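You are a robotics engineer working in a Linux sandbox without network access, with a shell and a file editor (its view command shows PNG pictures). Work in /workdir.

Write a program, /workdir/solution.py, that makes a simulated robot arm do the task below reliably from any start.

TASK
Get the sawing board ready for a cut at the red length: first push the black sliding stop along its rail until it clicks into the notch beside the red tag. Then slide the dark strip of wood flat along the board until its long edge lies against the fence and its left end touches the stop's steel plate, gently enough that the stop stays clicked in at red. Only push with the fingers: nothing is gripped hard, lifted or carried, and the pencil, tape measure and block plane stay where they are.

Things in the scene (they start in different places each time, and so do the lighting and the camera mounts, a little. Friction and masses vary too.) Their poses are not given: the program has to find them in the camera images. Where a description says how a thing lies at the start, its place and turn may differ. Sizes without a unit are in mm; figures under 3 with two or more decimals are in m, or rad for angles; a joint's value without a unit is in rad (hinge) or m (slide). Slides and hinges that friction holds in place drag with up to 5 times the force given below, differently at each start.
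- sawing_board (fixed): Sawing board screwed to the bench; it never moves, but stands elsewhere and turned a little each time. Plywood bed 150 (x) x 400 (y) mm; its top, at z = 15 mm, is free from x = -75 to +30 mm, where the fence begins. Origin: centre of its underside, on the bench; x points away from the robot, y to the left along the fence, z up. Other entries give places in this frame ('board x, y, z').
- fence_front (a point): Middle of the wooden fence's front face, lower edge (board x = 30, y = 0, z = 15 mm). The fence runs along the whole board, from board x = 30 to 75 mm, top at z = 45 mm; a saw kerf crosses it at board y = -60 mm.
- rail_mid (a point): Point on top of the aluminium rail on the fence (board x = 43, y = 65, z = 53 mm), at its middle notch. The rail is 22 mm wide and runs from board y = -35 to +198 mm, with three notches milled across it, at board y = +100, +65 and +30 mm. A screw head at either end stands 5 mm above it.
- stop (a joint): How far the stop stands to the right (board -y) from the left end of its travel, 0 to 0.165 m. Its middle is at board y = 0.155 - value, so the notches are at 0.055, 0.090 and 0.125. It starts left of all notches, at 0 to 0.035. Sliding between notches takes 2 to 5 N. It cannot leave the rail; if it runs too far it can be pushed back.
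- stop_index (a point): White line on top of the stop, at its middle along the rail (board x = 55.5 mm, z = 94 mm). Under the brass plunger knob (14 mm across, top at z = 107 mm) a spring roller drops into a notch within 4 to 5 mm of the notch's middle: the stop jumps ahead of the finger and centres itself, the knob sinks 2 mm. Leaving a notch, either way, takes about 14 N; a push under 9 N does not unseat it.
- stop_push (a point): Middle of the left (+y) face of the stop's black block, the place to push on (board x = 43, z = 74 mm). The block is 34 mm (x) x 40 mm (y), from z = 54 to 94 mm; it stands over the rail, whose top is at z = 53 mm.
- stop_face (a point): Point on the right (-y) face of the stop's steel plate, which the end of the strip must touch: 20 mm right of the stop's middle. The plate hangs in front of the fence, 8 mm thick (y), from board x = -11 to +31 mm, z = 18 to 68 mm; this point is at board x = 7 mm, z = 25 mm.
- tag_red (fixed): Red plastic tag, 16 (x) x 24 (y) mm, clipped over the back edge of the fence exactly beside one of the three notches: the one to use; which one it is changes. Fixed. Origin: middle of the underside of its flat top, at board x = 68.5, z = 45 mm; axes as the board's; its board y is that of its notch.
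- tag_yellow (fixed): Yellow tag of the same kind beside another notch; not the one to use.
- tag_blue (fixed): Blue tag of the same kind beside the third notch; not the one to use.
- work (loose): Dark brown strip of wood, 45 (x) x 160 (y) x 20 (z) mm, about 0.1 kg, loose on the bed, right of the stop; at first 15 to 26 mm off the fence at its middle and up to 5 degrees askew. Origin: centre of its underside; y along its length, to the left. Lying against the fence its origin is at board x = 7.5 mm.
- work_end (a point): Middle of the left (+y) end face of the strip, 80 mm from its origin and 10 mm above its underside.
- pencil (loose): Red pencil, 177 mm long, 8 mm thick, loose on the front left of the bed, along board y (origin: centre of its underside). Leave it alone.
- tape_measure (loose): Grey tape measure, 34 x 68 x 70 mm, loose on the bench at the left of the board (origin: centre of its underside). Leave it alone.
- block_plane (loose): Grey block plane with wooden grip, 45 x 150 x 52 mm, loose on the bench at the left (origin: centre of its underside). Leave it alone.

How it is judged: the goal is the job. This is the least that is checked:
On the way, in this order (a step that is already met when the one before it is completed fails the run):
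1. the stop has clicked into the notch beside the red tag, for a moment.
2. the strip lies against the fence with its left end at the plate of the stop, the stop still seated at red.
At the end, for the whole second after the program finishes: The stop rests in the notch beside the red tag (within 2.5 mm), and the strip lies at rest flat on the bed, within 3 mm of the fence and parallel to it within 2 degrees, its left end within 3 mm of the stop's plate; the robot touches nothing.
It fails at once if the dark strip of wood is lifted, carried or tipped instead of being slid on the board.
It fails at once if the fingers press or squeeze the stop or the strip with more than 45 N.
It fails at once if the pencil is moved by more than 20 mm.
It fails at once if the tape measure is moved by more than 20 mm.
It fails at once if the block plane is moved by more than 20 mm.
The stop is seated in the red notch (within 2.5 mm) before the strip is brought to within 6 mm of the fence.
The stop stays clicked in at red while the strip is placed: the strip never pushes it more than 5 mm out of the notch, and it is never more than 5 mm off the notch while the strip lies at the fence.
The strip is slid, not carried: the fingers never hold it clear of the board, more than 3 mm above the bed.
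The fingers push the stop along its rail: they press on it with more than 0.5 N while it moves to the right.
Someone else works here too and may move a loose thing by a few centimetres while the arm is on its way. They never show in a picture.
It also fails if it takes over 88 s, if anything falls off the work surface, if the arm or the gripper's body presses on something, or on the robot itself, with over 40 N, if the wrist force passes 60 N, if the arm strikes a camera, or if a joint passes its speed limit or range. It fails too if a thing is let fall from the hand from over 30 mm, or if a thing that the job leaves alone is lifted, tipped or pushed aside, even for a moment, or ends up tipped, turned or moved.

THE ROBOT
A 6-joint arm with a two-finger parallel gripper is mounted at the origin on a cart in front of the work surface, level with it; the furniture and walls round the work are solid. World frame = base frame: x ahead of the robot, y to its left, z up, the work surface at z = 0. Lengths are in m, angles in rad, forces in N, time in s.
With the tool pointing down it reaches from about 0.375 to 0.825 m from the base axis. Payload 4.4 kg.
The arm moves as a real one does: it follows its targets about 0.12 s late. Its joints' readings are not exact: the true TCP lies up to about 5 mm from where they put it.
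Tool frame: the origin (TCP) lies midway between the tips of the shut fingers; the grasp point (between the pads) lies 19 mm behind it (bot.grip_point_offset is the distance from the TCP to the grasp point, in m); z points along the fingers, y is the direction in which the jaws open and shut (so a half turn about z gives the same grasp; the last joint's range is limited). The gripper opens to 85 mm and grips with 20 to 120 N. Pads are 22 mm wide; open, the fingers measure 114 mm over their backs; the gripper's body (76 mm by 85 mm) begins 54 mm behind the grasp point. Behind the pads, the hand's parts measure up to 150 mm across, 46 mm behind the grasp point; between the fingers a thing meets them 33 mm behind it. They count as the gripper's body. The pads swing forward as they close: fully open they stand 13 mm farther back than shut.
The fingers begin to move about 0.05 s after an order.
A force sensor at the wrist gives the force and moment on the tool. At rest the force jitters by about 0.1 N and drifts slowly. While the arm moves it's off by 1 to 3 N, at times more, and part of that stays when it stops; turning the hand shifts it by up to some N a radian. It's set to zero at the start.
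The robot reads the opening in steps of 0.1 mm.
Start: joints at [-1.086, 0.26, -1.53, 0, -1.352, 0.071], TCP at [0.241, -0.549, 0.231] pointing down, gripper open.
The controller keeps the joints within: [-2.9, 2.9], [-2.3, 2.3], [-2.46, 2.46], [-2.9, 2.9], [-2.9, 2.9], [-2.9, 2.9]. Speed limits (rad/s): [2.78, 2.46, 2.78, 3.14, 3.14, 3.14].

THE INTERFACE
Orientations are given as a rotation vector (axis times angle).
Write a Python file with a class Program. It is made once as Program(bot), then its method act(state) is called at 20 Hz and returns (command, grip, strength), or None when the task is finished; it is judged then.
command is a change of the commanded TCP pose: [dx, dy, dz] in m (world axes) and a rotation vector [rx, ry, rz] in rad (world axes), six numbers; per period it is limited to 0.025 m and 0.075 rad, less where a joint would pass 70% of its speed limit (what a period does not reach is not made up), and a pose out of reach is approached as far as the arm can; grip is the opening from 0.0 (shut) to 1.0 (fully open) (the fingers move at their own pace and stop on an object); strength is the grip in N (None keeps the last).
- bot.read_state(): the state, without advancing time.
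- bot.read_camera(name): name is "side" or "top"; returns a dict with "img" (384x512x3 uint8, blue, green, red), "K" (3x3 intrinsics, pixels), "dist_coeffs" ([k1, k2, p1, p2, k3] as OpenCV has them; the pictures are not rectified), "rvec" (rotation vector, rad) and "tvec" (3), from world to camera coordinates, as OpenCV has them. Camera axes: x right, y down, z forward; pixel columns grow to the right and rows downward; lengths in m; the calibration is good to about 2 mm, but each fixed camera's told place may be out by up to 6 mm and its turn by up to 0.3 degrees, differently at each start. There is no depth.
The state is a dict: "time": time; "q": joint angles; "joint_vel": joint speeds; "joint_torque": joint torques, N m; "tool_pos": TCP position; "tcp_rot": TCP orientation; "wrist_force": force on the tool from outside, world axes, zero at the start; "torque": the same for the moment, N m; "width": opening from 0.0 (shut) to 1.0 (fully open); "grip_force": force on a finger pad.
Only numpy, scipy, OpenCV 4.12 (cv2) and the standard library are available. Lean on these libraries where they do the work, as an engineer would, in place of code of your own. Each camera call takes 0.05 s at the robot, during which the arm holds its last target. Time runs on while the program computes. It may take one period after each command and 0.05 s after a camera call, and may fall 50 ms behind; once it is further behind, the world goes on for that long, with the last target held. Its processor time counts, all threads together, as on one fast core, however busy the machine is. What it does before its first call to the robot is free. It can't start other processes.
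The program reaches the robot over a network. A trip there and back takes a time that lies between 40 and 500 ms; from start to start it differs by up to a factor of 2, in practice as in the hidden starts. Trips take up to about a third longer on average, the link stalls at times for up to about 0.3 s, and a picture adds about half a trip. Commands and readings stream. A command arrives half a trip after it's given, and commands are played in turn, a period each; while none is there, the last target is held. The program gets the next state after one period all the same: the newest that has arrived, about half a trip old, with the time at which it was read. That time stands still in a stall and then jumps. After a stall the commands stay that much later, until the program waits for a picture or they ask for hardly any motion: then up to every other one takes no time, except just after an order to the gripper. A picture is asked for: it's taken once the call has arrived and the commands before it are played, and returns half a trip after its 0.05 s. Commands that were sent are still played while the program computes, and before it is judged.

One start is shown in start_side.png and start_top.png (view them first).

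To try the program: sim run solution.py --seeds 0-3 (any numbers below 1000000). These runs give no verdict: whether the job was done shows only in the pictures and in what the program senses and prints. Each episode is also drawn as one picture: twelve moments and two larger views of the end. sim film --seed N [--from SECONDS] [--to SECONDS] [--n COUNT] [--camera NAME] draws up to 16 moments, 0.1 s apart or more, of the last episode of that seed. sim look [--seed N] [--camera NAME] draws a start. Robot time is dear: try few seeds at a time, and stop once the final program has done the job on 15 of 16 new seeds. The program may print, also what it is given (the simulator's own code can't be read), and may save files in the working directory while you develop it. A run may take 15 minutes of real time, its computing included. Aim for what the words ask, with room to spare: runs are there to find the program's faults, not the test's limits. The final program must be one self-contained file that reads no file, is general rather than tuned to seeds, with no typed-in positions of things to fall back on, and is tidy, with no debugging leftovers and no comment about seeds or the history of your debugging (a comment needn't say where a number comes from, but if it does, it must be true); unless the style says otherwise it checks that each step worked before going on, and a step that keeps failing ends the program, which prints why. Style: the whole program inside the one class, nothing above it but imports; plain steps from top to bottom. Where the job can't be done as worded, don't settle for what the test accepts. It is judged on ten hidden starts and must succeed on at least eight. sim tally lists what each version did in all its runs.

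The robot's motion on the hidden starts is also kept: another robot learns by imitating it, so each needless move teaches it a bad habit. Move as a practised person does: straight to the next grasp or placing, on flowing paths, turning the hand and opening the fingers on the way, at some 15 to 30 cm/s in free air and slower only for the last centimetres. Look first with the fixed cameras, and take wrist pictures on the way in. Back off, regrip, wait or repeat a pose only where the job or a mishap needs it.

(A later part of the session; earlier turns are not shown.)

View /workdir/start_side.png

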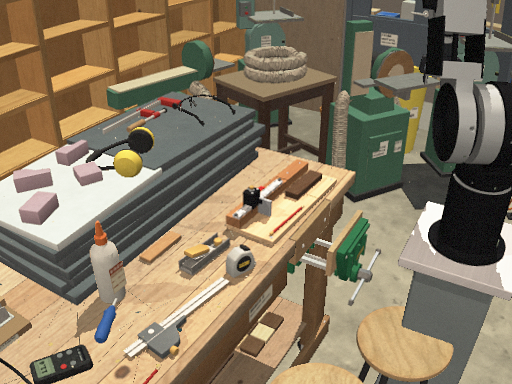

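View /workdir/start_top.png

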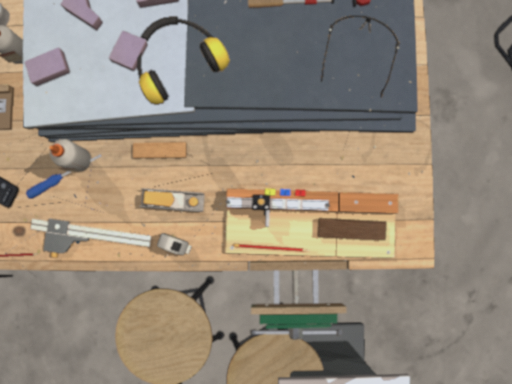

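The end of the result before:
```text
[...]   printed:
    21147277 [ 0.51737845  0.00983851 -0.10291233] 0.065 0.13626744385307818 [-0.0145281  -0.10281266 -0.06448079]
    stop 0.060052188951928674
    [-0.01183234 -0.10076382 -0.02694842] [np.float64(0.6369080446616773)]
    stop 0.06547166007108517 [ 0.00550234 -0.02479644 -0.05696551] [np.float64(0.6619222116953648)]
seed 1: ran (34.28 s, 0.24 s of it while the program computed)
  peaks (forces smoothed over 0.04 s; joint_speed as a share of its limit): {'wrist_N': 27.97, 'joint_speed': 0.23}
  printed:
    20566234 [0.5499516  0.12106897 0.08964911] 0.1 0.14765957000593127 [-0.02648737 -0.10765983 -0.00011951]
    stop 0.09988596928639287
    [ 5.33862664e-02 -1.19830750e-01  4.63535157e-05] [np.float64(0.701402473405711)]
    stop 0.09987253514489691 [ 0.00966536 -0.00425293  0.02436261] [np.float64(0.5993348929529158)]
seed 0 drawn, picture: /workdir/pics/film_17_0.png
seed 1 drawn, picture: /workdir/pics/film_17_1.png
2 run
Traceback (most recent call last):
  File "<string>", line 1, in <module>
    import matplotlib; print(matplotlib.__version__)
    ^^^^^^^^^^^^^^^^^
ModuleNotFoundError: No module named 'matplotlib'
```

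```bash
cd /workdir; cat >> dev/plot.py <<'E'
def chart(series,w=950,h=300,title='',ylim=None):
    im=np.full((h,w,3),255,np.uint8)
    xs=np.concatenate([s[0] for s in series]); ys=np.concatenate([s[1] for s in series])
    x0,x1=xs.min(),xs.max(); y0,y1=ylim or (ys.min()-.5,ys.max()+.5)
    X=lambda x:40+(x-x0)/(x1-x0+1e-9)*(w-50); Y=lambda y:h-20-(y-y0)/(y1-y0)*(h-35)
    def ticks(a,b,n):
        s=min([1,2,5,10,20,50,100,.1,.2,.5],key=lambda s:abs((b-a)/s-n)); return np.arange(np.ceil(a/s)*s,b,s)
    for x in ticks(x0,x1,15): cv2.line(im,(int(X(x)),0),(int(X(x)),h-20),(225,)*3); cv2.putText(im,'%g'%round(x,1),(int(X(x))-8,h-5),0,.4,(0,0,0))
    for y in ticks(y0,y1,8): cv2.line(im,(40,int(Y(y))),(w,int(Y(y))),(225,)*3); cv2.putText(im,'%g'%round(y,1),(2,int(Y(y))+4),0,.4,(0,0,0))
    for s,c in zip(series,[(0,0,220),(0,150,0),(220,0,0),(0,0,0),(200,0,200),(0,160,200)]*3):
        P=np.c_[X(s[0]),Y(s[1])].astype(np.int32); cv2.polylines(im,[P],False,c,1,cv2.LINE_AA)
        for p in P: cv2.circle(im,tuple(map(int,p)),1,c,-1)
    cv2.putText(im,title,(50,14),0,.5,(0,0,0)); return im
if __name__=='__main__':
    cols=[]
    for f in sys.argv[1:]:
        d=load(f); C=[chart([(d['t'],d['F'][:,k]) for k in range(3)],title=f)]
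        for ph,ax in (('stop',1),('fence',0),('slide',1)):
            m=d['ph']==ph
            C.append(chart([(d['p'][m,ax],d['F'][m,k]) for k in range(3)],title=ph))
        C.append(chart([(d['t'],(d['c']-d['p'])[:,k]) for k in range(3)],title='cmd-pos',ylim=(-8,8)))
        cols.append(np.vstack(C))
    cv2.imwrite('dev/t.png',np.hstack(cols))
E
python3 dev/plot.py logs/*.pkl
cat > dev/pics.py <<'E'
import sys,pickle,numpy as np,cv2
R=[]
for f in sys.argv[1:]:
    d=pickle.load(open(f,'rb'))['pics'][1:]
    for k,sl in ((1,np.s_[130:330,170:470]),(2,np.s_[90:290,130:430])):
        T=[cv2.putText(cv2.resize(p[k]['img'][sl],None,fx=1.6,fy=1.6,interpolation=cv2.INTER_CUBIC),p[0],(5,20),0,.7,(255,255,255),2) for p in d]
        T+=[T[0]*0]*(-len(T)%4)
        R+=[np.hstack(T[i:i+4]) for i in range(0,len(T),4)]
cv2.imwrite('dev/a.png',np.vstack(R[:6]))
if len(R)>6: cv2.imwrite('dev/b.png',np.vstack(R[4:]))
E
python3 dev/pics.py logs/*.pkl
```

View /workdir/dev/t.png

View /workdir/dev/a.png

View /workdir/pics/film_17_0.png

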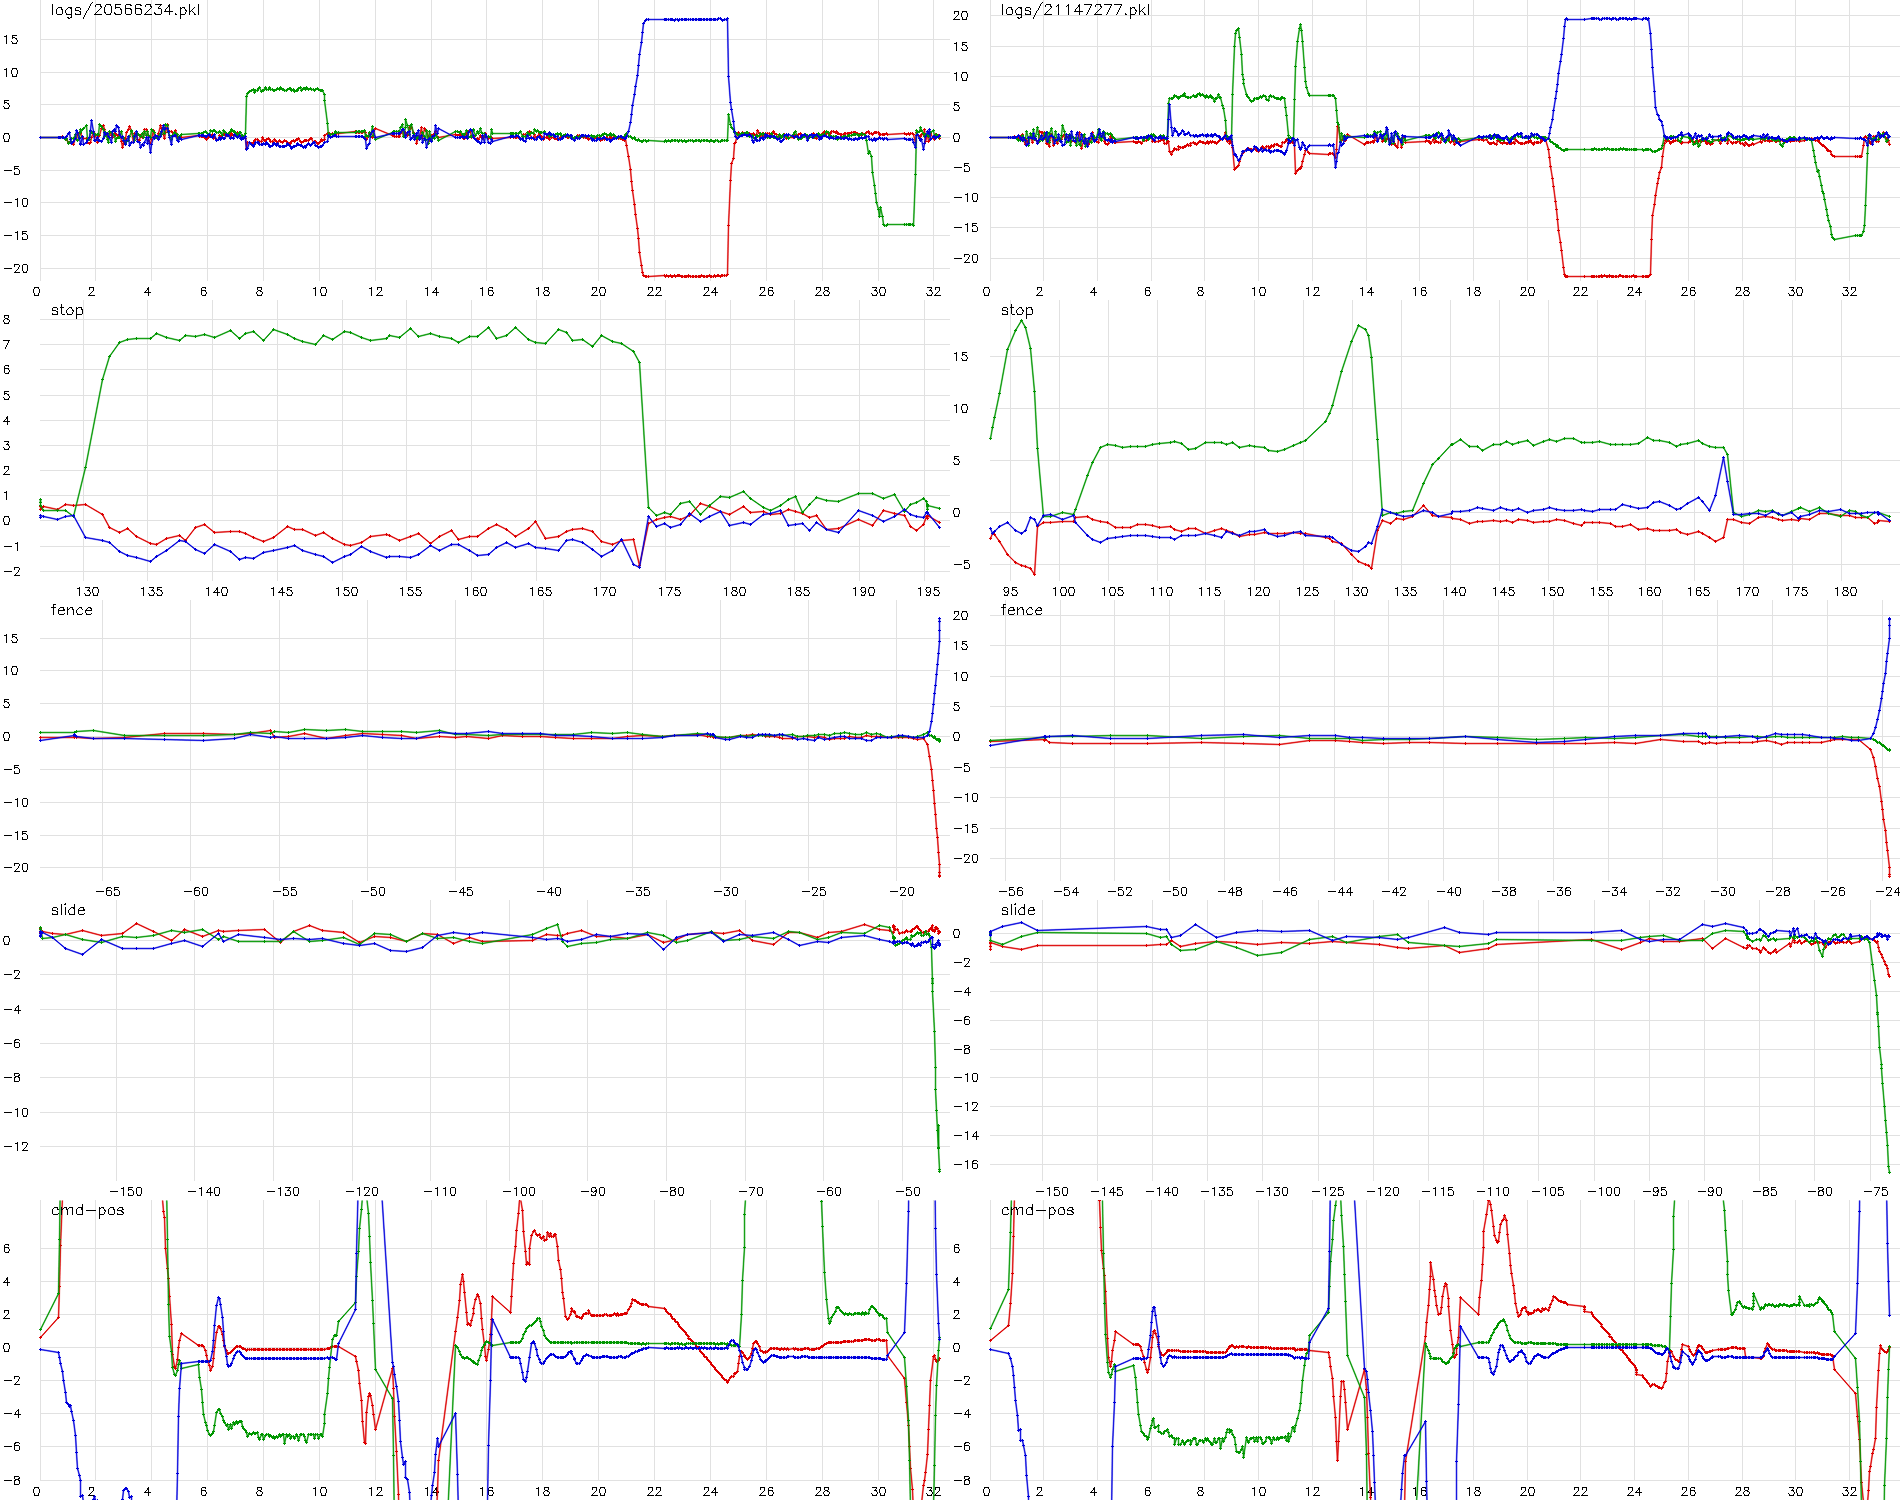

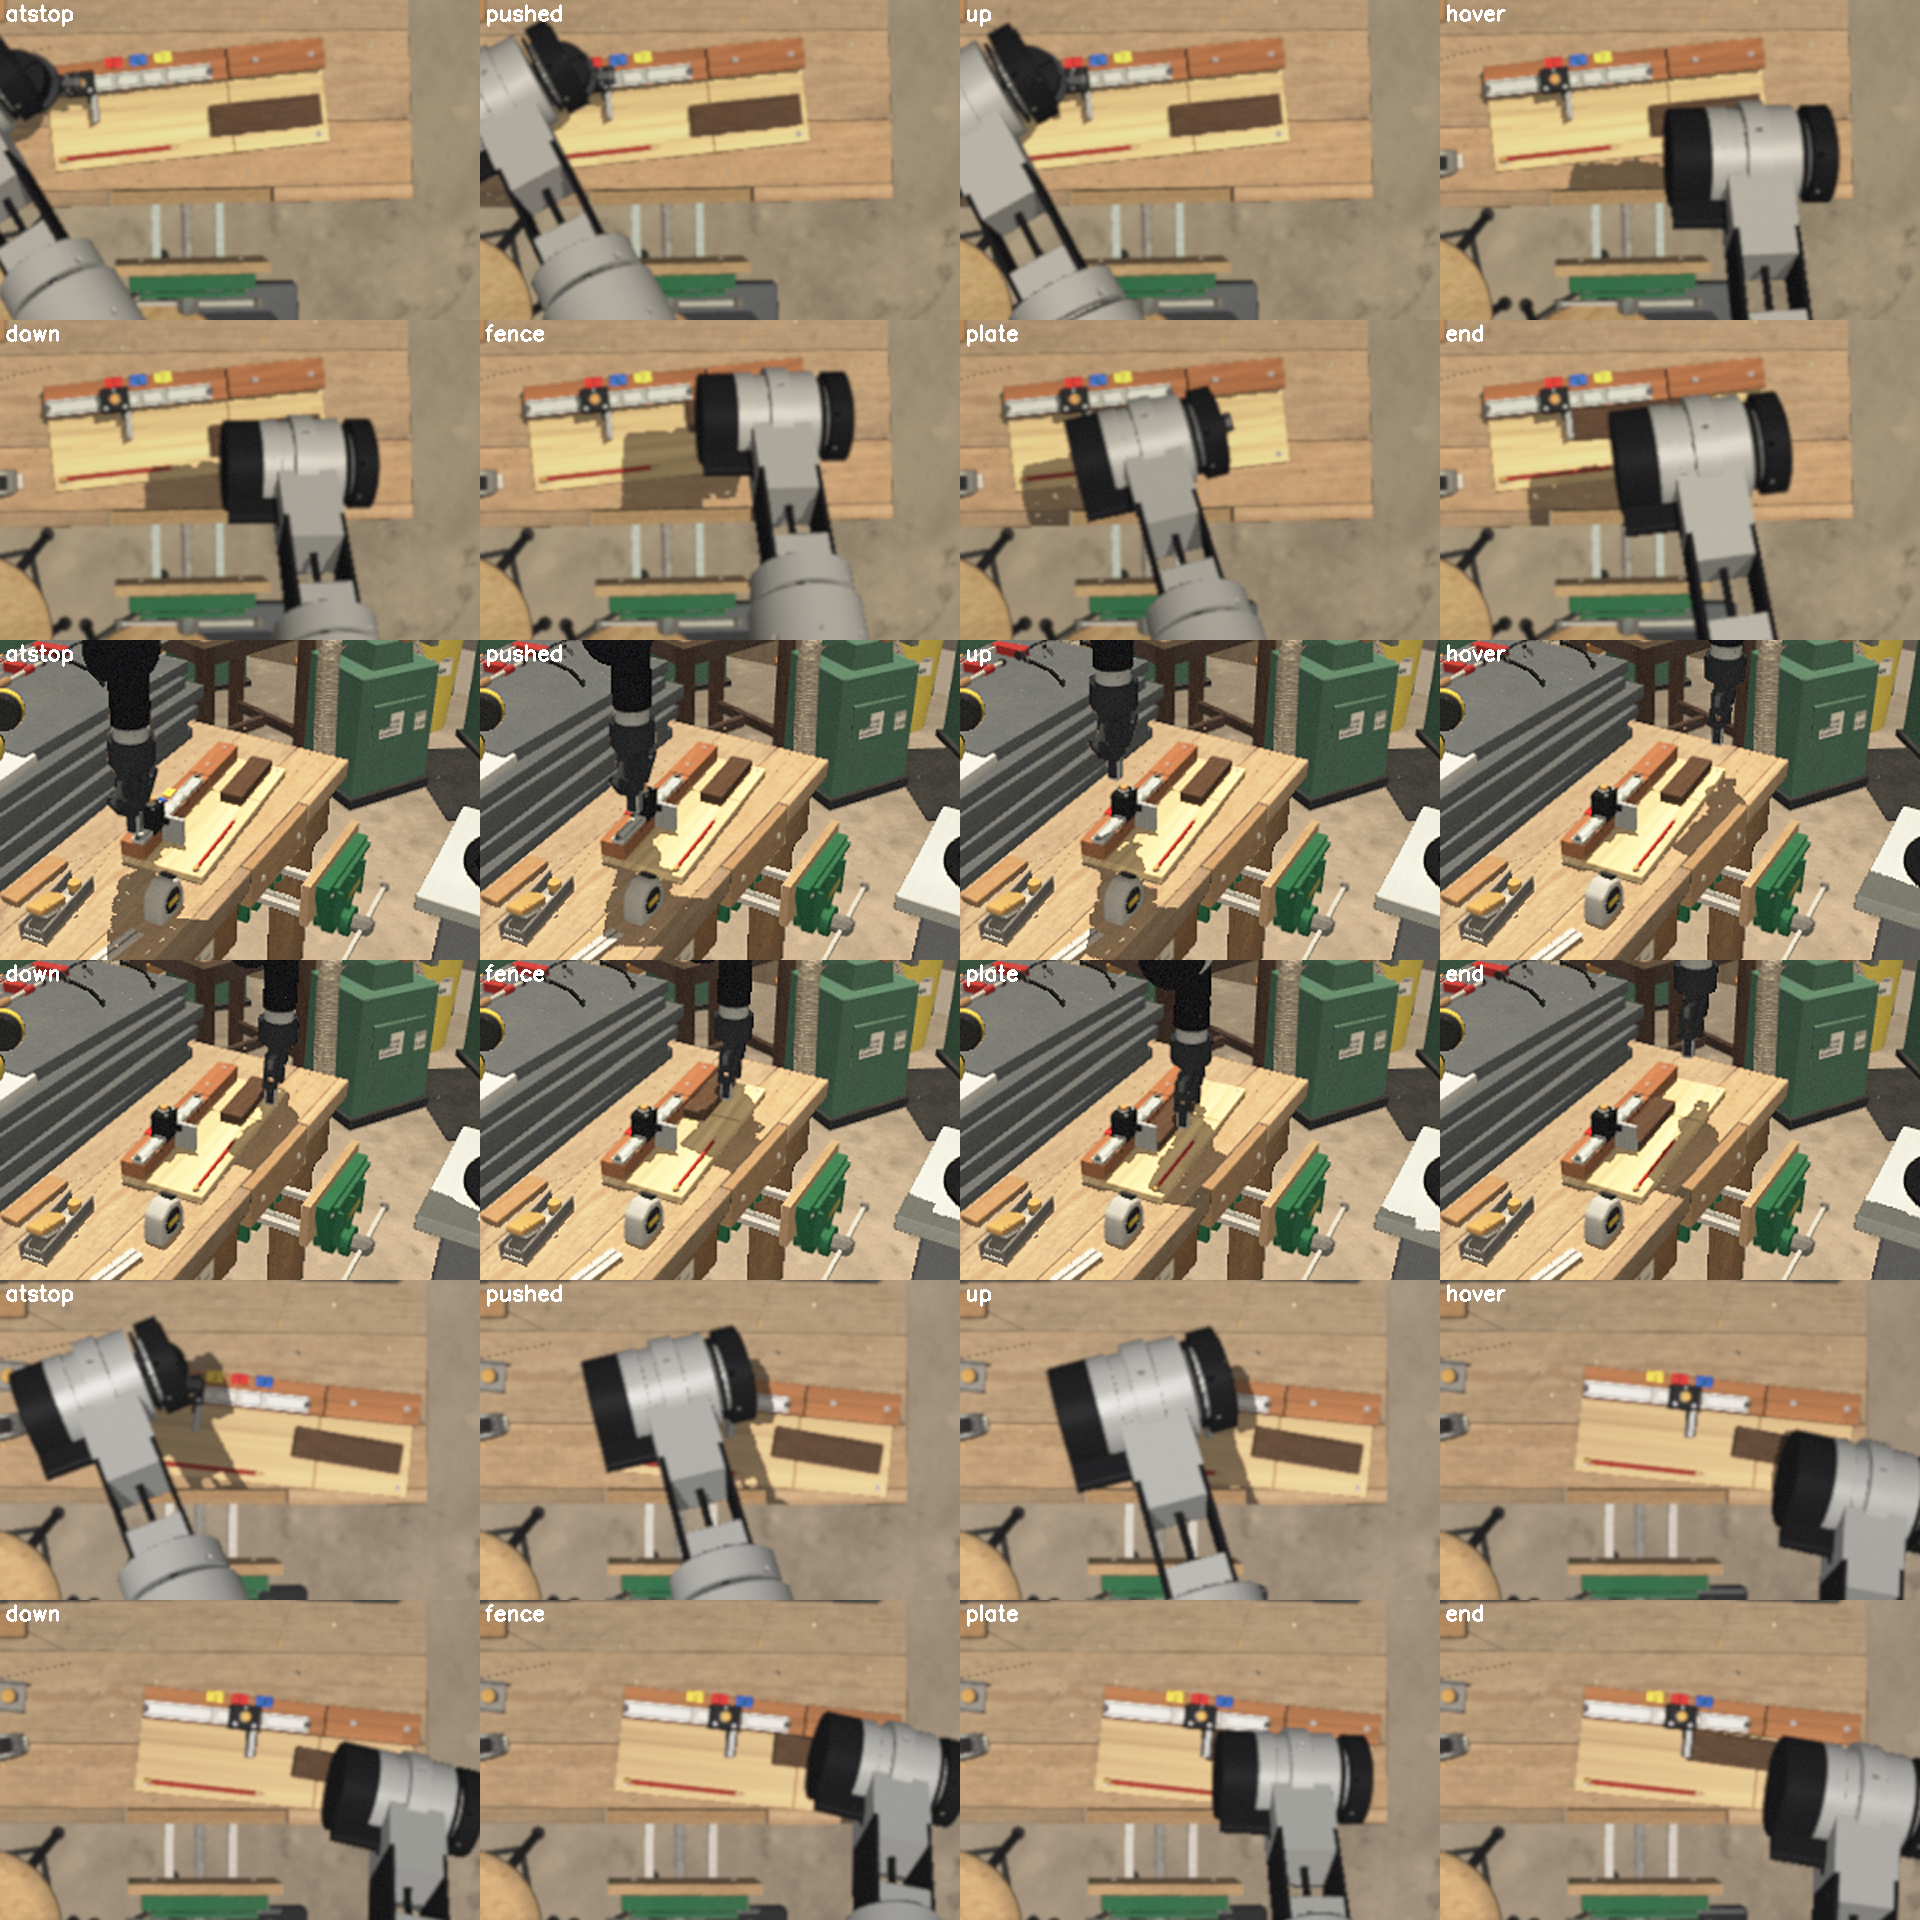

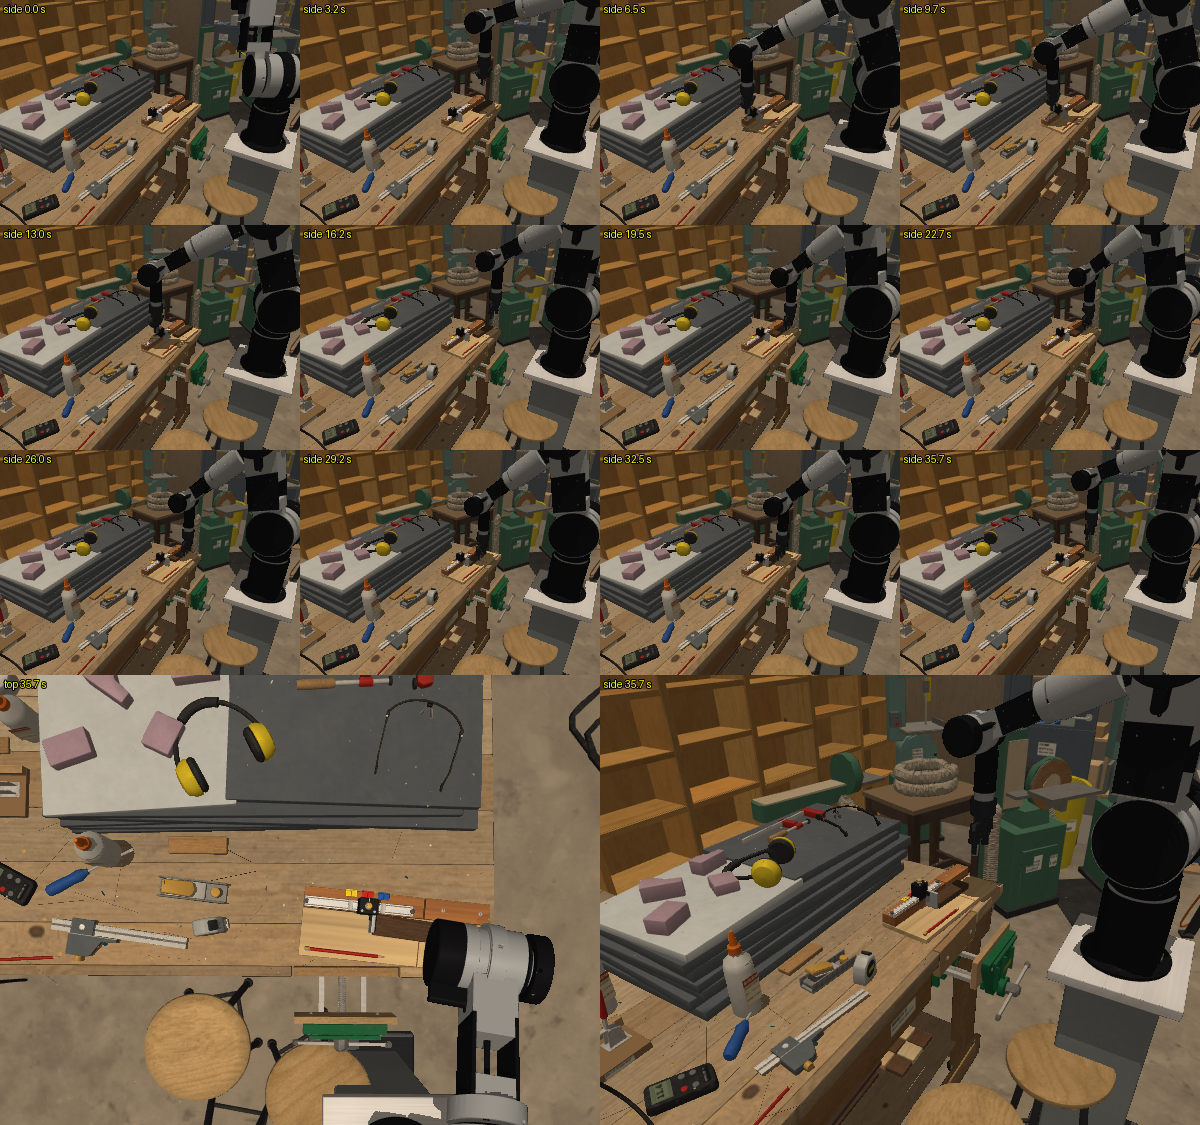

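```bash
cd /workdir; cat > dev/dump.py <<'E'
import sys; sys.path.insert(0,'dev')
from plot import *
np.set_printoptions(precision=2,suppress=True,linewidth=200,formatter={'float':'{:7.2f}'.format})
d=load(sys.argv[1]); L=pickle.load(open(sys.argv[1],'rb'))['log']
for a in sys.argv[2:]:
    t0,t1,st=map(float,a.split(','))
    for i in np.where((d['t']>t0)&(d['t']<t1))[0][::int(st)]:
        print(d['ph'][i][:5].ljust(5),'%.3f'%d['t'][i],d['c'][i],d['p'][i],d['F'][i],L[i][1]['joint_vel']*100,'%.3f'%L[i][1]['width'])
    print()
E
python3 dev/dump.py logs/21147277.pkl 5.3,7.2,1 20.5,22.6,1 22.6,25.8,3 30.4,33,1
```

```text
stop  5.350 [  43.00  182.77   70.00] [  42.82  183.83   70.69] [  -0.76   -0.01   -0.02] [   0.15    0.07   -0.25   -0.06    0.07    0.08] 0.000
stop  5.408 [  43.00  182.02   70.00] [  42.82  183.82   70.69] [  -0.82   -0.06   -0.16] [   0.13    0.04    0.02    0.09   -0.06    0.27] 0.000
stop  5.458 [  43.00  181.27   70.00] [  42.82  183.81   70.68] [  -0.83   -0.20   -0.15] [   0.03   -0.10    0.17   -0.06   -0.10   -0.10] 0.000
stop  5.500 [  43.00  180.52   70.00] [  42.80  183.82   70.68] [  -0.85   -0.14   -0.23] [   0.03    0.20    0.11   -0.12    0.08   -0.01] 0.000
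stop  5.542 [  43.00  179.77   70.00] [  42.82  183.83   70.68] [  -0.77   -0.18   -0.18] [   0.05    0.10    0.11   -0.06    0.20    0.12] 0.000
stop  5.600 [  43.00  179.02   70.00] [  42.94  183.70   70.69] [  -0.98    0.00   -0.06] [  -1.09   -0.14    0.02   -0.08    0.25   -0.15] 0.000
stop  5.650 [  43.00  178.27   70.00] [  43.17  183.33   70.70] [  -1.06   -0.02   -0.06] [  -1.81    0.03   -0.12    0.04    0.20   -0.04] 0.000
stop  5.708 [  43.00  177.52   70.00] [  43.54  182.70   70.68] [  -0.45   -0.49   -0.03] [  -2.44   -0.04   -0.01    0.01    0.59    0.12] 0.000
stop  5.758 [  43.00  176.77   70.00] [  43.93  182.06   70.69] [  -0.50   -0.27   -0.10] [  -2.43    0.03   -0.02    0.09    0.67   -5.17] 0.000
stop  5.808 [  43.00  176.02   70.00] [  44.30  181.40   70.68] [  -0.53    0.12   -0.15] [  -2.24   -0.30   -0.06   -0.09    0.53   -2.24] 0.000
stop  5.850 [  43.00  175.27   70.00] [  44.53  180.82   70.62] [  -0.35    0.15   -0.12] [  -2.38    0.01   -1.09    0.07    0.70   -3.04] 0.000
stop  5.900 [  43.00  174.52   70.00] [  44.34  179.93   70.14] [  -0.34   -0.44    0.28] [  -2.27   -0.15   -2.84   -0.27    0.31   -2.33] 0.000
stop  5.958 [  43.00  173.77   70.00] [  43.63  178.67   69.25] [  -0.13   -0.08    0.04] [  -2.20   -0.06   -3.81   -0.27    0.43   -2.46] 0.000
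stop  6.000 [  43.00  173.02   70.00] [  43.00  177.74   68.50] [  -0.13    0.42    0.17] [  -2.27   -0.01   -3.96    0.13    0.27   -2.47] 0.000
stop  6.050 [  43.00  172.27   70.00] [  42.37  176.69   67.81] [  -0.70    0.11   -0.19] [  -2.12   -0.84   -3.38   -0.01    0.27   -2.25] 0.000
stop  6.100 [  43.00  171.52   70.00] [  42.03  175.83   67.57] [  -0.61    0.49   -0.44] [  -2.03   -2.05   -2.62   -0.07    0.50   -2.17] 0.000
stop  6.117 [  43.00  170.77   70.00] [  41.99  175.60   67.60] [  -0.77    0.33   -0.61] [  -2.04   -2.20   -2.33    0.06    0.42   -2.28] 0.000
stop  6.175 [  43.00  170.02   70.00] [  42.13  174.86   68.08] [  -0.73    0.12   -0.05] [  -2.19   -3.36   -1.68   -0.03    0.70   -2.20] 0.000
stop  6.258 [  43.00  169.27   70.00] [  42.71  173.96   69.33] [  -0.78   -0.27   -0.27] [  -2.19   -3.78   -1.41    0.04    0.43   -2.27] 0.000
stop  6.292 [  43.00  168.52   70.00] [  42.95  173.60   69.84] [  -0.71   -0.26   -0.14] [  -2.13   -3.58   -1.72    0.26    0.57   -2.27] 0.000
stop  6.350 [  43.00  167.77   70.00] [  43.28  172.91   70.58] [  -0.52    0.17    0.08] [  -2.27   -2.99   -1.67   -0.03    0.42   -2.34] 0.000
stop  6.400 [  43.00  167.02   70.00] [  43.44  172.22   70.97] [  -0.45    0.08   -0.27] [  -2.01   -2.37   -2.11   -0.07    0.57   -2.18] 0.000
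stop  6.450 [  43.00  166.27   70.00] [  43.47  171.49   71.12] [  -0.52    0.21   -0.11] [  -2.08   -1.83   -2.07    0.12    0.35   -2.18] 0.000
stop  6.508 [  43.00  165.52   70.00] [  43.41  170.57   71.06] [  -1.06   -0.16   -0.08] [  -2.22   -0.92   -2.13   -0.12    0.11   -2.04] 0.000
stop  6.558 [  43.00  164.77   70.00] [  43.30  169.77   70.89] [  -1.02   -0.43   -0.19] [  -2.32   -0.59   -1.85    0.03    0.49   -2.03] 0.000
stop  6.608 [  43.00  164.02   70.00] [  43.19  168.96   70.67] [  -0.71    0.03   -0.18] [  -2.32   -0.63   -1.97   -0.14    0.46   -2.35] 0.000
stop  6.650 [  43.00  163.27   70.00] [  43.16  168.38   70.53] [  -0.67    5.56    2.96] [  -1.90   -1.09   -1.62    0.32    1.41   -2.55] -0.000
stop  6.692 [  43.00  162.52   70.00] [  43.21  167.88   70.50] [  -2.45    6.29    5.31] [  -1.80   -0.97   -1.32   -0.17   -0.08   -2.09] -0.000
stop  6.758 [  43.00  161.77   70.00] [  43.21  167.10   70.57] [  -2.83    6.29    1.57] [  -1.83   -1.37   -1.67   -0.03    0.35   -2.11] -0.000
stop  6.808 [  43.00  161.02   70.00] [  43.21  166.45   70.59] [  -2.45    6.31    0.21] [  -1.88   -1.69   -1.91    0.17    0.71   -2.53] -0.000
stop  6.858 [  43.00  160.27   70.00] [  43.20  165.75   70.58] [  -2.03    6.66    1.05] [  -2.09   -1.41   -2.01    0.03    0.62   -2.16] -0.000
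stop  6.883 [  43.00  159.52   70.00] [  43.19  165.38   70.57] [  -1.83    6.88    1.46] [  -2.25   -1.55   -2.10   -0.06    1.00   -2.20] -0.000
stop  6.958 [  43.00  158.77   70.00] [  43.20  164.27   70.58] [  -2.11    6.64    0.88] [  -2.40   -1.34   -1.66   -0.18    0.44   -2.13] -0.000
stop  7.008 [  43.00  158.02   70.00] [  43.20  163.51   70.58] [  -1.99    6.59    0.37] [  -2.34   -1.49   -1.77   -0.04    0.27   -2.18] -0.000
stop  7.033 [  43.00  157.27   70.00] [  43.20  163.14   70.59] [  -1.63    6.32    0.26] [  -2.24   -1.43   -1.87    0.00    0.22   -2.04] -0.000
stop  7.083 [  43.00  156.52   70.00] [  43.21  162.37   70.59] [  -1.77    6.72    0.65] [  -2.16   -1.30   -1.65    0.07    0.55   -2.26] -0.000
stop  7.150 [  43.00  155.77   70.00] [  43.21  161.38   70.59] [  -1.77    6.92    1.01] [  -2.34   -1.23   -1.86    0.12    0.58   -2.40] -0.000
stop  7.192 [  43.00  155.02   70.00] [  43.22  160.75   70.58] [  -1.71    6.92    0.93] [  -2.33   -1.47   -1.62    0.07    0.40   -2.21] -0.000

fence 20.542 [ -23.73 -154.81   12.00] [ -25.88 -155.07   12.53] [  -0.56   -0.13   -0.04] [   0.02    1.01    1.66   -0.15   -0.26    0.02] 0.999
fence 20.558 [ -23.43 -154.81   12.00] [ -25.75 -155.07   12.56] [  -0.49   -0.10   -0.27] [   0.17    1.14    1.61    0.07   -0.42   -0.02] 0.999
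fence 20.608 [ -23.13 -154.81   12.00] [ -25.43 -155.07   12.59] [  -0.41   -0.00   -0.31] [   0.22    1.19    1.63    0.16   -0.31    0.07] 0.999
fence 20.658 [ -22.83 -154.81   12.00] [ -25.12 -155.08   12.61] [  -0.41   -0.14   -0.56] [   0.15    1.34    1.54    0.04   -0.33   -0.01] 0.999
fence 20.700 [ -22.53 -154.81   12.00] [ -24.87 -155.07   12.62] [  -0.41   -0.06   -0.55] [   0.04    1.51    1.82   -0.03   -0.30    1.82] 0.999
fence 20.783 [ -22.23 -154.81   12.00] [ -24.44 -155.07   12.59] [  -1.98   -0.26   -0.23] [   0.11    1.48    1.61    0.03   -1.09   -0.09] 0.999
fence 20.842 [ -21.93 -154.81   12.00] [ -24.33 -155.06   12.52] [  -3.38   -0.48    0.57] [   0.36    1.41    1.47    0.07   -0.87    0.11] 0.999
fence 20.883 [ -21.63 -154.81   12.00] [ -24.24 -155.05   12.47] [  -4.79   -0.66    1.61] [   0.15    1.49    1.39   -0.10   -0.85   -0.21] 0.999
fence 20.933 [ -21.33 -154.81   12.00] [ -24.17 -155.05   12.38] [  -6.78   -0.87    2.95] [   0.01    1.32    1.42   -0.04   -0.96   -0.06] 0.999
fence 20.975 [ -21.03 -154.81   12.00] [ -24.10 -155.03   12.35] [  -8.11   -0.99    4.34] [   0.24    1.20    1.55   -0.12   -1.11    0.01] 0.999
fence 21.042 [ -21.03 -154.81   12.00] [ -24.02 -155.03   12.29] [ -10.66   -1.23    6.33] [   0.12    1.46    1.36   -0.19   -1.36   -0.08] 0.999
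fence 21.083 [ -21.03 -154.81   12.00] [ -23.98 -155.02   12.25] [ -11.99   -1.48    7.53] [   0.08    1.39    1.37    0.04   -1.15    0.05] 0.999
fence 21.125 [ -21.03 -154.81   12.00] [ -23.93 -155.02   12.23] [ -13.55   -1.46    8.76] [   0.03    1.16    1.55    0.29   -1.21   -0.25] 0.999
fence 21.175 [ -21.03 -154.81   12.00] [ -23.88 -155.02   12.20] [ -15.41   -1.74   10.45] [   0.00    1.16    1.41   -0.03   -1.44    0.01] 0.999
fence 21.233 [ -21.03 -154.81   12.00] [ -23.84 -155.00   12.15] [ -17.33   -1.92   12.49] [   0.04    1.27    1.45   -0.02   -1.31   -0.09] 0.999
fence 21.267 [ -21.03 -154.81   12.00] [ -23.81 -155.00   12.12] [ -18.70   -1.98   13.70] [   0.01    1.31    1.65    0.04   -1.29   -0.22] 0.999
fence 21.342 [ -21.03 -154.81   12.00] [ -23.74 -155.00   12.08] [ -21.54   -2.22   16.19] [  -0.09    0.99    1.23    0.03   -1.11   -0.12] 0.999
fence 21.392 [ -21.03 -154.81   12.00] [ -23.72 -154.99   12.04] [ -22.67   -2.20   18.31] [  -0.04    0.86    0.88   -0.01   -0.46   -0.01] 0.999
fence 21.442 [ -21.03 -154.81   12.00] [ -23.72 -154.99   12.00] [ -23.00   -2.07   19.40] [   0.06    0.32    0.31   -0.03   -0.24   -0.03] 0.999
fence 21.475 [ -21.03 -154.81   12.00] [ -23.71 -155.00   11.99] [ -23.02   -2.05   19.56] [  -0.08    0.12    0.09   -0.11    0.01   -0.04] 0.999
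back  21.500 [ -21.13 -154.81   12.00] [ -23.72 -154.99   11.99] [ -23.03   -2.07   19.46] [  -0.15    0.10    0.05    0.01   -0.08   -0.02] 0.999
back  22.150 [ -21.23 -154.81   12.00] [ -23.72 -155.00   11.99] [ -23.07   -2.00   19.47] [  -0.16   -0.01   -0.04   -0.04   -0.06   -0.07] 0.999
back  22.150 [ -21.33 -154.81   12.00] [ -23.72 -155.00   11.99] [ -23.07   -2.00   19.47] [  -0.16   -0.01   -0.04   -0.04   -0.06   -0.07] 0.999
back  22.150 [ -21.43 -154.81   12.00] [ -23.72 -155.00   11.99] [ -23.07   -2.00   19.47] [  -0.16   -0.01   -0.04   -0.04   -0.06   -0.07] 0.999
back  22.150 [ -21.53 -154.81   12.00] [ -23.72 -155.00   11.99] [ -23.07   -2.00   19.47] [  -0.16   -0.01   -0.04   -0.04   -0.06   -0.07] 0.999
back  22.400 [ -21.63 -154.81   12.00] [ -23.71 -154.99   11.99] [ -23.01   -2.04   19.50] [  -0.18    0.02   -0.05    0.07   -0.08    0.08] 0.999
back  22.450 [ -21.73 -154.81   12.00] [ -23.72 -154.99   11.99] [ -22.97   -2.05   19.51] [   0.19   -0.10    0.04    0.06    0.01   -0.01] 0.999
back  22.483 [ -21.83 -154.81   12.00] [ -23.72 -154.99   11.99] [ -22.97   -2.12   19.52] [   0.21    0.10   -0.11    0.07    0.16    0.15] 0.999
back  22.517 [ -21.93 -154.81   12.00] [ -23.72 -155.00   11.99] [ -23.02   -1.97   19.51] [  -0.01    0.03    0.02    0.02   -0.10   -0.14] 0.999
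back  22.583 [ -22.03 -154.81   12.00] [ -23.71 -154.99   11.99] [ -22.95   -2.01   19.49] [  -0.15   -0.02   -0.09   -0.06   -0.09   -0.11] 0.999

back  22.650 [ -22.13 -154.81   12.00] [ -23.71 -154.99   11.99] [ -22.98   -2.09   19.55] [   0.18    0.15    0.07    0.05   -0.05    0.06] 0.999
back  22.783 [ -22.43 -154.81   12.00] [ -23.72 -154.99   11.99] [ -22.93   -2.05   19.47] [   0.08    0.06    0.09   -0.09    0.06   -0.15] 0.999
back  22.942 [ -22.73 -154.81   12.00] [ -23.72 -154.99   11.99] [ -22.96   -1.99   19.56] [  -0.10    0.12    0.19   -0.01   -0.16    0.08] 0.999
back  23.075 [ -23.03 -154.81   12.00] [ -23.72 -154.99   11.99] [ -22.91   -2.08   19.56] [   0.01   -0.02   -0.08   -0.24   -0.05    0.05] 0.999
back  23.208 [ -23.33 -154.81   12.00] [ -23.72 -155.00   11.99] [ -22.97   -2.01   19.50] [  -0.13    0.11    0.27   -0.08    0.12    0.03] 0.999
back  23.383 [ -23.63 -154.81   12.00] [ -23.72 -154.99   11.99] [ -22.97   -2.04   19.48] [  -0.12   -0.07   -0.06   -0.03    0.05   -0.13] 0.999
back  23.542 [ -23.93 -154.81   12.00] [ -23.72 -155.00   11.99] [ -23.03   -1.98   19.58] [   0.05   -0.14   -0.07    0.01   -0.23   -0.01] 0.999
back  23.700 [ -24.23 -154.81   12.00] [ -23.72 -155.00   11.99] [ -22.95   -2.03   19.65] [  -0.16    0.08    0.11    0.04   -0.24    0.01] 0.999
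back  23.808 [ -24.53 -154.81   12.00] [ -23.72 -154.99   11.99] [ -23.03   -2.02   19.53] [   0.01    0.17   -0.18   -0.00    0.08   -0.15] 0.999
back  23.983 [ -24.83 -154.81   12.00] [ -23.72 -154.99   11.99] [ -23.03   -2.07   19.54] [   0.05   -0.02   -0.16    0.07   -0.16   -0.21] 0.999
back  24.058 [ -25.13 -154.81   12.00] [ -23.71 -154.99   11.99] [ -23.00   -2.06   19.49] [  -0.20    0.12   -0.15    0.14   -0.08   -0.19] 0.999
back  24.292 [ -25.43 -154.81   12.00] [ -23.72 -154.99   11.99] [ -22.96   -2.07   19.47] [   0.08    0.10   -0.20   -0.03    0.07    0.09] 0.999
back  24.442 [ -25.73 -154.81   12.00] [ -23.72 -155.00   11.99] [ -22.98   -2.03   19.50] [  -0.11   -0.05   -0.02    0.00    0.06   -0.23] 0.999
back  24.583 [ -26.03 -154.81   12.00] [ -23.70 -155.00   12.06] [ -22.75   -2.03   17.13] [  -0.09   -0.61   -0.59    0.07    0.14    0.26] 0.999
back  24.733 [ -26.33 -154.81   12.00] [ -24.07 -154.95   12.24] [ -11.11   -2.45    7.49] [  -0.08   -0.94   -0.76    0.02   -0.08   -0.02] 0.999
back  24.883 [ -26.63 -154.81   12.00] [ -24.23 -154.93   12.38] [  -6.84   -2.11    3.48] [   0.08   -0.27   -0.50    0.00   -0.13   -0.03] 0.999
back  25.042 [ -26.83 -154.81   12.00] [ -24.43 -154.90   12.41] [  -3.27   -1.45    1.98] [  -0.08   -0.77   -0.84   -0.19   -0.01    0.31] 0.999
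back  25.183 [ -26.83 -154.81   12.00] [ -25.26 -154.80   12.09] [  -0.80   -0.08   -0.26] [  -0.04   -3.76   -4.60   -0.20    1.50    0.01] 0.999
slide 25.333 [ -26.83 -152.81   12.00] [ -26.63 -154.67   12.52] [  -1.08    0.02   -0.16] [   0.05   -3.07   -2.33    0.00    1.11   -0.29] 0.999
slide 25.458 [ -26.83 -146.81   12.00] [ -26.27 -154.71   13.19] [  -0.72    0.11   -0.09] [   0.09   -0.58   -0.08   -0.08    0.61    0.08] 0.999
slide 25.633 [ -26.83 -140.81   12.00] [ -25.95 -154.70   13.24] [  -0.58   -0.49    0.17] [   0.95   -0.12    0.06    0.07    0.49   -0.06] 0.999
slide 25.783 [ -26.83 -134.81   12.00] [ -27.01 -150.40   12.23] [  -0.82    0.09    0.24] [   9.04   -1.40   -3.43    0.11    0.48    8.45] 0.999
slide 25.783 [ -26.83 -128.81   12.00] [ -27.01 -150.40   12.23] [  -0.82    0.09    0.24] [   9.04   -1.40   -3.43    0.11    0.48    8.45] 0.999

slide 30.442 [ -26.83  -73.01   12.00] [ -26.53  -75.54   12.62] [  -0.25   -0.40   -0.26] [   0.76    0.04    0.16   -0.15   -0.03    0.69] 0.999
slide 30.500 [ -26.83  -72.81   12.00] [ -26.53  -75.31   12.62] [  -0.27   -0.21   -0.19] [   0.78   -0.04   -0.05    0.11    0.17    0.97] 0.999
slide 30.525 [ -26.83  -72.61   12.00] [ -26.52  -75.21   12.62] [  -0.34   -0.42   -0.20] [   0.96   -0.00   -0.11   -0.11   -0.08    0.80] 0.999
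slide 30.575 [ -26.83  -72.41   12.00] [ -26.51  -75.01   12.62] [  -0.31   -0.63   -0.35] [   0.83   -0.09    0.22   -0.19    0.03    0.89] 0.999
slide 30.650 [ -26.83  -72.21   12.00] [ -26.50  -74.74   12.63] [  -0.38   -2.17   -0.41] [   0.79   -0.04    0.07   -0.09    0.02    0.97] 0.999
slide 30.692 [ -26.83  -72.01   12.00] [ -26.50  -74.61   12.62] [  -0.46   -3.23   -0.28] [   0.66   -0.04    0.20   -0.19    0.04    0.97] 0.999
slide 30.742 [ -26.83  -71.81   12.00] [ -26.50  -74.45   12.63] [  -0.61   -4.28   -0.22] [   0.64   -0.06   -0.16    0.08   -0.16    1.03] 0.999
slide 30.792 [ -26.83  -71.61   12.00] [ -26.51  -74.32   12.62] [  -0.54   -5.61   -0.02] [   0.62   -0.24    0.14   -0.10    0.11    0.89] 0.999
slide 30.850 [ -26.83  -71.41   12.00] [ -26.45  -74.28   12.66] [  -0.56   -5.50   -0.19] [   0.89   -0.01   -0.03   -1.93    0.05    0.62] 0.999
slide 30.900 [ -26.83  -71.21   12.00] [ -26.44  -74.25   12.67] [  -0.96   -6.47   -0.16] [   0.86   -0.12    0.13   -0.26   -0.07    1.16] 0.999
slide 30.942 [ -26.83  -71.21   12.00] [ -26.43  -74.13   12.68] [  -1.25   -7.92    0.01] [   0.74    0.02    0.13   -0.21    0.12    0.96] 0.999
slide 31.000 [ -26.83  -71.21   12.00] [ -26.42  -74.00   12.69] [  -1.42   -9.07   -0.08] [   0.49    0.03    0.06   -0.34    0.30    0.89] 0.999
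slide 31.017 [ -26.83  -71.21   12.00] [ -26.42  -73.97   12.68] [  -1.46   -9.38   -0.20] [   0.51    0.25   -0.09   -0.26    0.17    0.97] 0.999
slide 31.058 [ -26.83  -71.21   12.00] [ -26.42  -73.88   12.69] [  -1.63  -10.36   -0.22] [   0.76   -0.10    0.04   -0.34   -0.10    0.98] 0.999
slide 31.133 [ -26.83  -71.21   12.00] [ -26.40  -73.73   12.71] [  -1.94  -11.98   -0.14] [   0.52    0.20   -0.05   -0.21   -0.12    0.99] 0.999
slide 31.183 [ -26.83  -71.21   12.00] [ -26.39  -73.63   12.71] [  -2.15  -12.94   -0.15] [   0.57    0.03   -0.07   -0.34   -0.04    0.88] 0.999
slide 31.233 [ -26.83  -71.21   12.00] [ -26.38  -73.53   12.71] [  -2.19  -13.80   -0.20] [   0.64    0.31   -0.01   -0.29    0.04    1.20] 0.999
slide 31.275 [ -26.83  -71.21   12.00] [ -26.38  -73.44   12.71] [  -2.44  -14.70   -0.40] [   0.48    0.18   -0.11   -0.41    0.19    0.98] 0.999
slide 31.342 [ -26.83  -71.21   12.00] [ -26.37  -73.30   12.72] [  -2.87  -16.13   -0.10] [   0.64   -0.22    0.29   -0.53    0.09    1.01] 0.999
slide 31.383 [ -26.83  -71.21   12.00] [ -26.36  -73.19   12.73] [  -2.99  -16.58   -0.23] [   0.68    0.10   -0.03   -0.53   -0.10    0.93] 0.999
off   31.450 [ -27.69  -72.08   12.22] [ -26.35  -73.03   12.74] [  -3.19  -16.94   -0.10] [   0.81    0.04    0.03    0.10   -0.14    0.36] 0.999
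off   32.233 [ -29.10  -73.57   13.61] [ -26.34  -72.91   12.74] [  -3.22  -16.22   -0.21] [  -0.08    0.12    0.08    0.04    0.12    0.00] 0.999
off   32.308 [ -30.54  -75.34   16.57] [ -26.35  -72.91   12.73] [  -3.14  -16.31   -0.26] [   0.03    0.09    0.14    0.14   -0.07   -0.12] 0.999
off   32.358 [ -31.91  -77.38   20.93] [ -26.35  -72.92   12.74] [  -3.15  -16.26   -0.18] [   0.20   -0.01   -0.07   -0.16   -0.05   -0.02] 0.999
off   32.408 [ -33.22  -79.78   26.55] [ -26.34  -72.90   12.73] [  -3.29  -16.17   -0.11] [   0.14    0.02   -0.16    0.05   -0.06   -0.06] 0.999
off   32.450 [ -34.51  -82.64   33.36] [ -26.35  -72.91   12.74] [  -3.21  -16.29   -0.27] [  -0.04    0.01    0.12    0.04    0.03    0.21] 0.999
off   32.517 [ -35.81  -86.03   41.32] [ -26.48  -72.92   12.79] [  -1.34  -15.61   -0.39] [   0.06   -0.84   -0.06   -0.15   -2.88   -0.26] 0.999
off   32.558 [ -37.13  -90.01   50.40] [ -26.84  -72.94   13.10] [  -0.07  -14.56   -0.36] [  -0.13   -3.55   -1.56    0.05   -3.97    0.08] 0.999
off   32.608 [ -38.49  -94.62   60.57] [ -27.99  -73.12   13.99] [   0.03  -11.23   -0.53] [  -1.67   -8.49   -4.37    0.26   -9.27   -8.36] 0.999
off   32.667 [ -39.84  -99.65   71.25] [ -30.44  -74.17   16.37] [  -0.32   -2.67   -1.42] [  -4.82  -16.84   -5.99    0.23  -16.14   -8.43] 0.999
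off   32.708 [ -41.02 -104.42   81.07] [ -32.41  -75.55   19.35] [  -0.22    0.31   -0.21] [  -7.89  -23.02   -6.33   -0.19  -21.66  -11.30] 0.999
off   32.758 [ -42.08 -108.89   90.02] [ -34.62  -78.04   24.65] [  -0.72    0.22    0.41] [ -11.75  -30.92   -5.40   -0.03  -27.22  -12.03] 0.999
off   32.792 [ -43.01 -113.03   98.12] [ -35.85  -80.17   29.26] [  -1.04   -0.23    0.21] [ -14.00  -35.39   -4.27    0.15  -30.31  -12.76] 0.999
off   32.858 [ -43.84 -116.81  105.37] [ -37.44  -85.20   40.82] [  -0.67   -0.47   -1.24] [ -16.84  -41.33   -0.80    0.24  -36.40  -16.14] 0.999
off   32.908 [ -44.57 -120.21  111.79] [ -38.40  -89.48   50.94] [   0.12   -0.21   -0.65] [ -18.85  -43.51    0.06    0.23  -40.41  -18.15] 0.999
off   32.950 [ -45.20 -123.20  117.37] [ -39.72  -93.37   59.64] [   0.05   -0.13   -0.48] [ -20.10  -44.04    0.07   -0.22  -43.02  -19.45] 0.999
```

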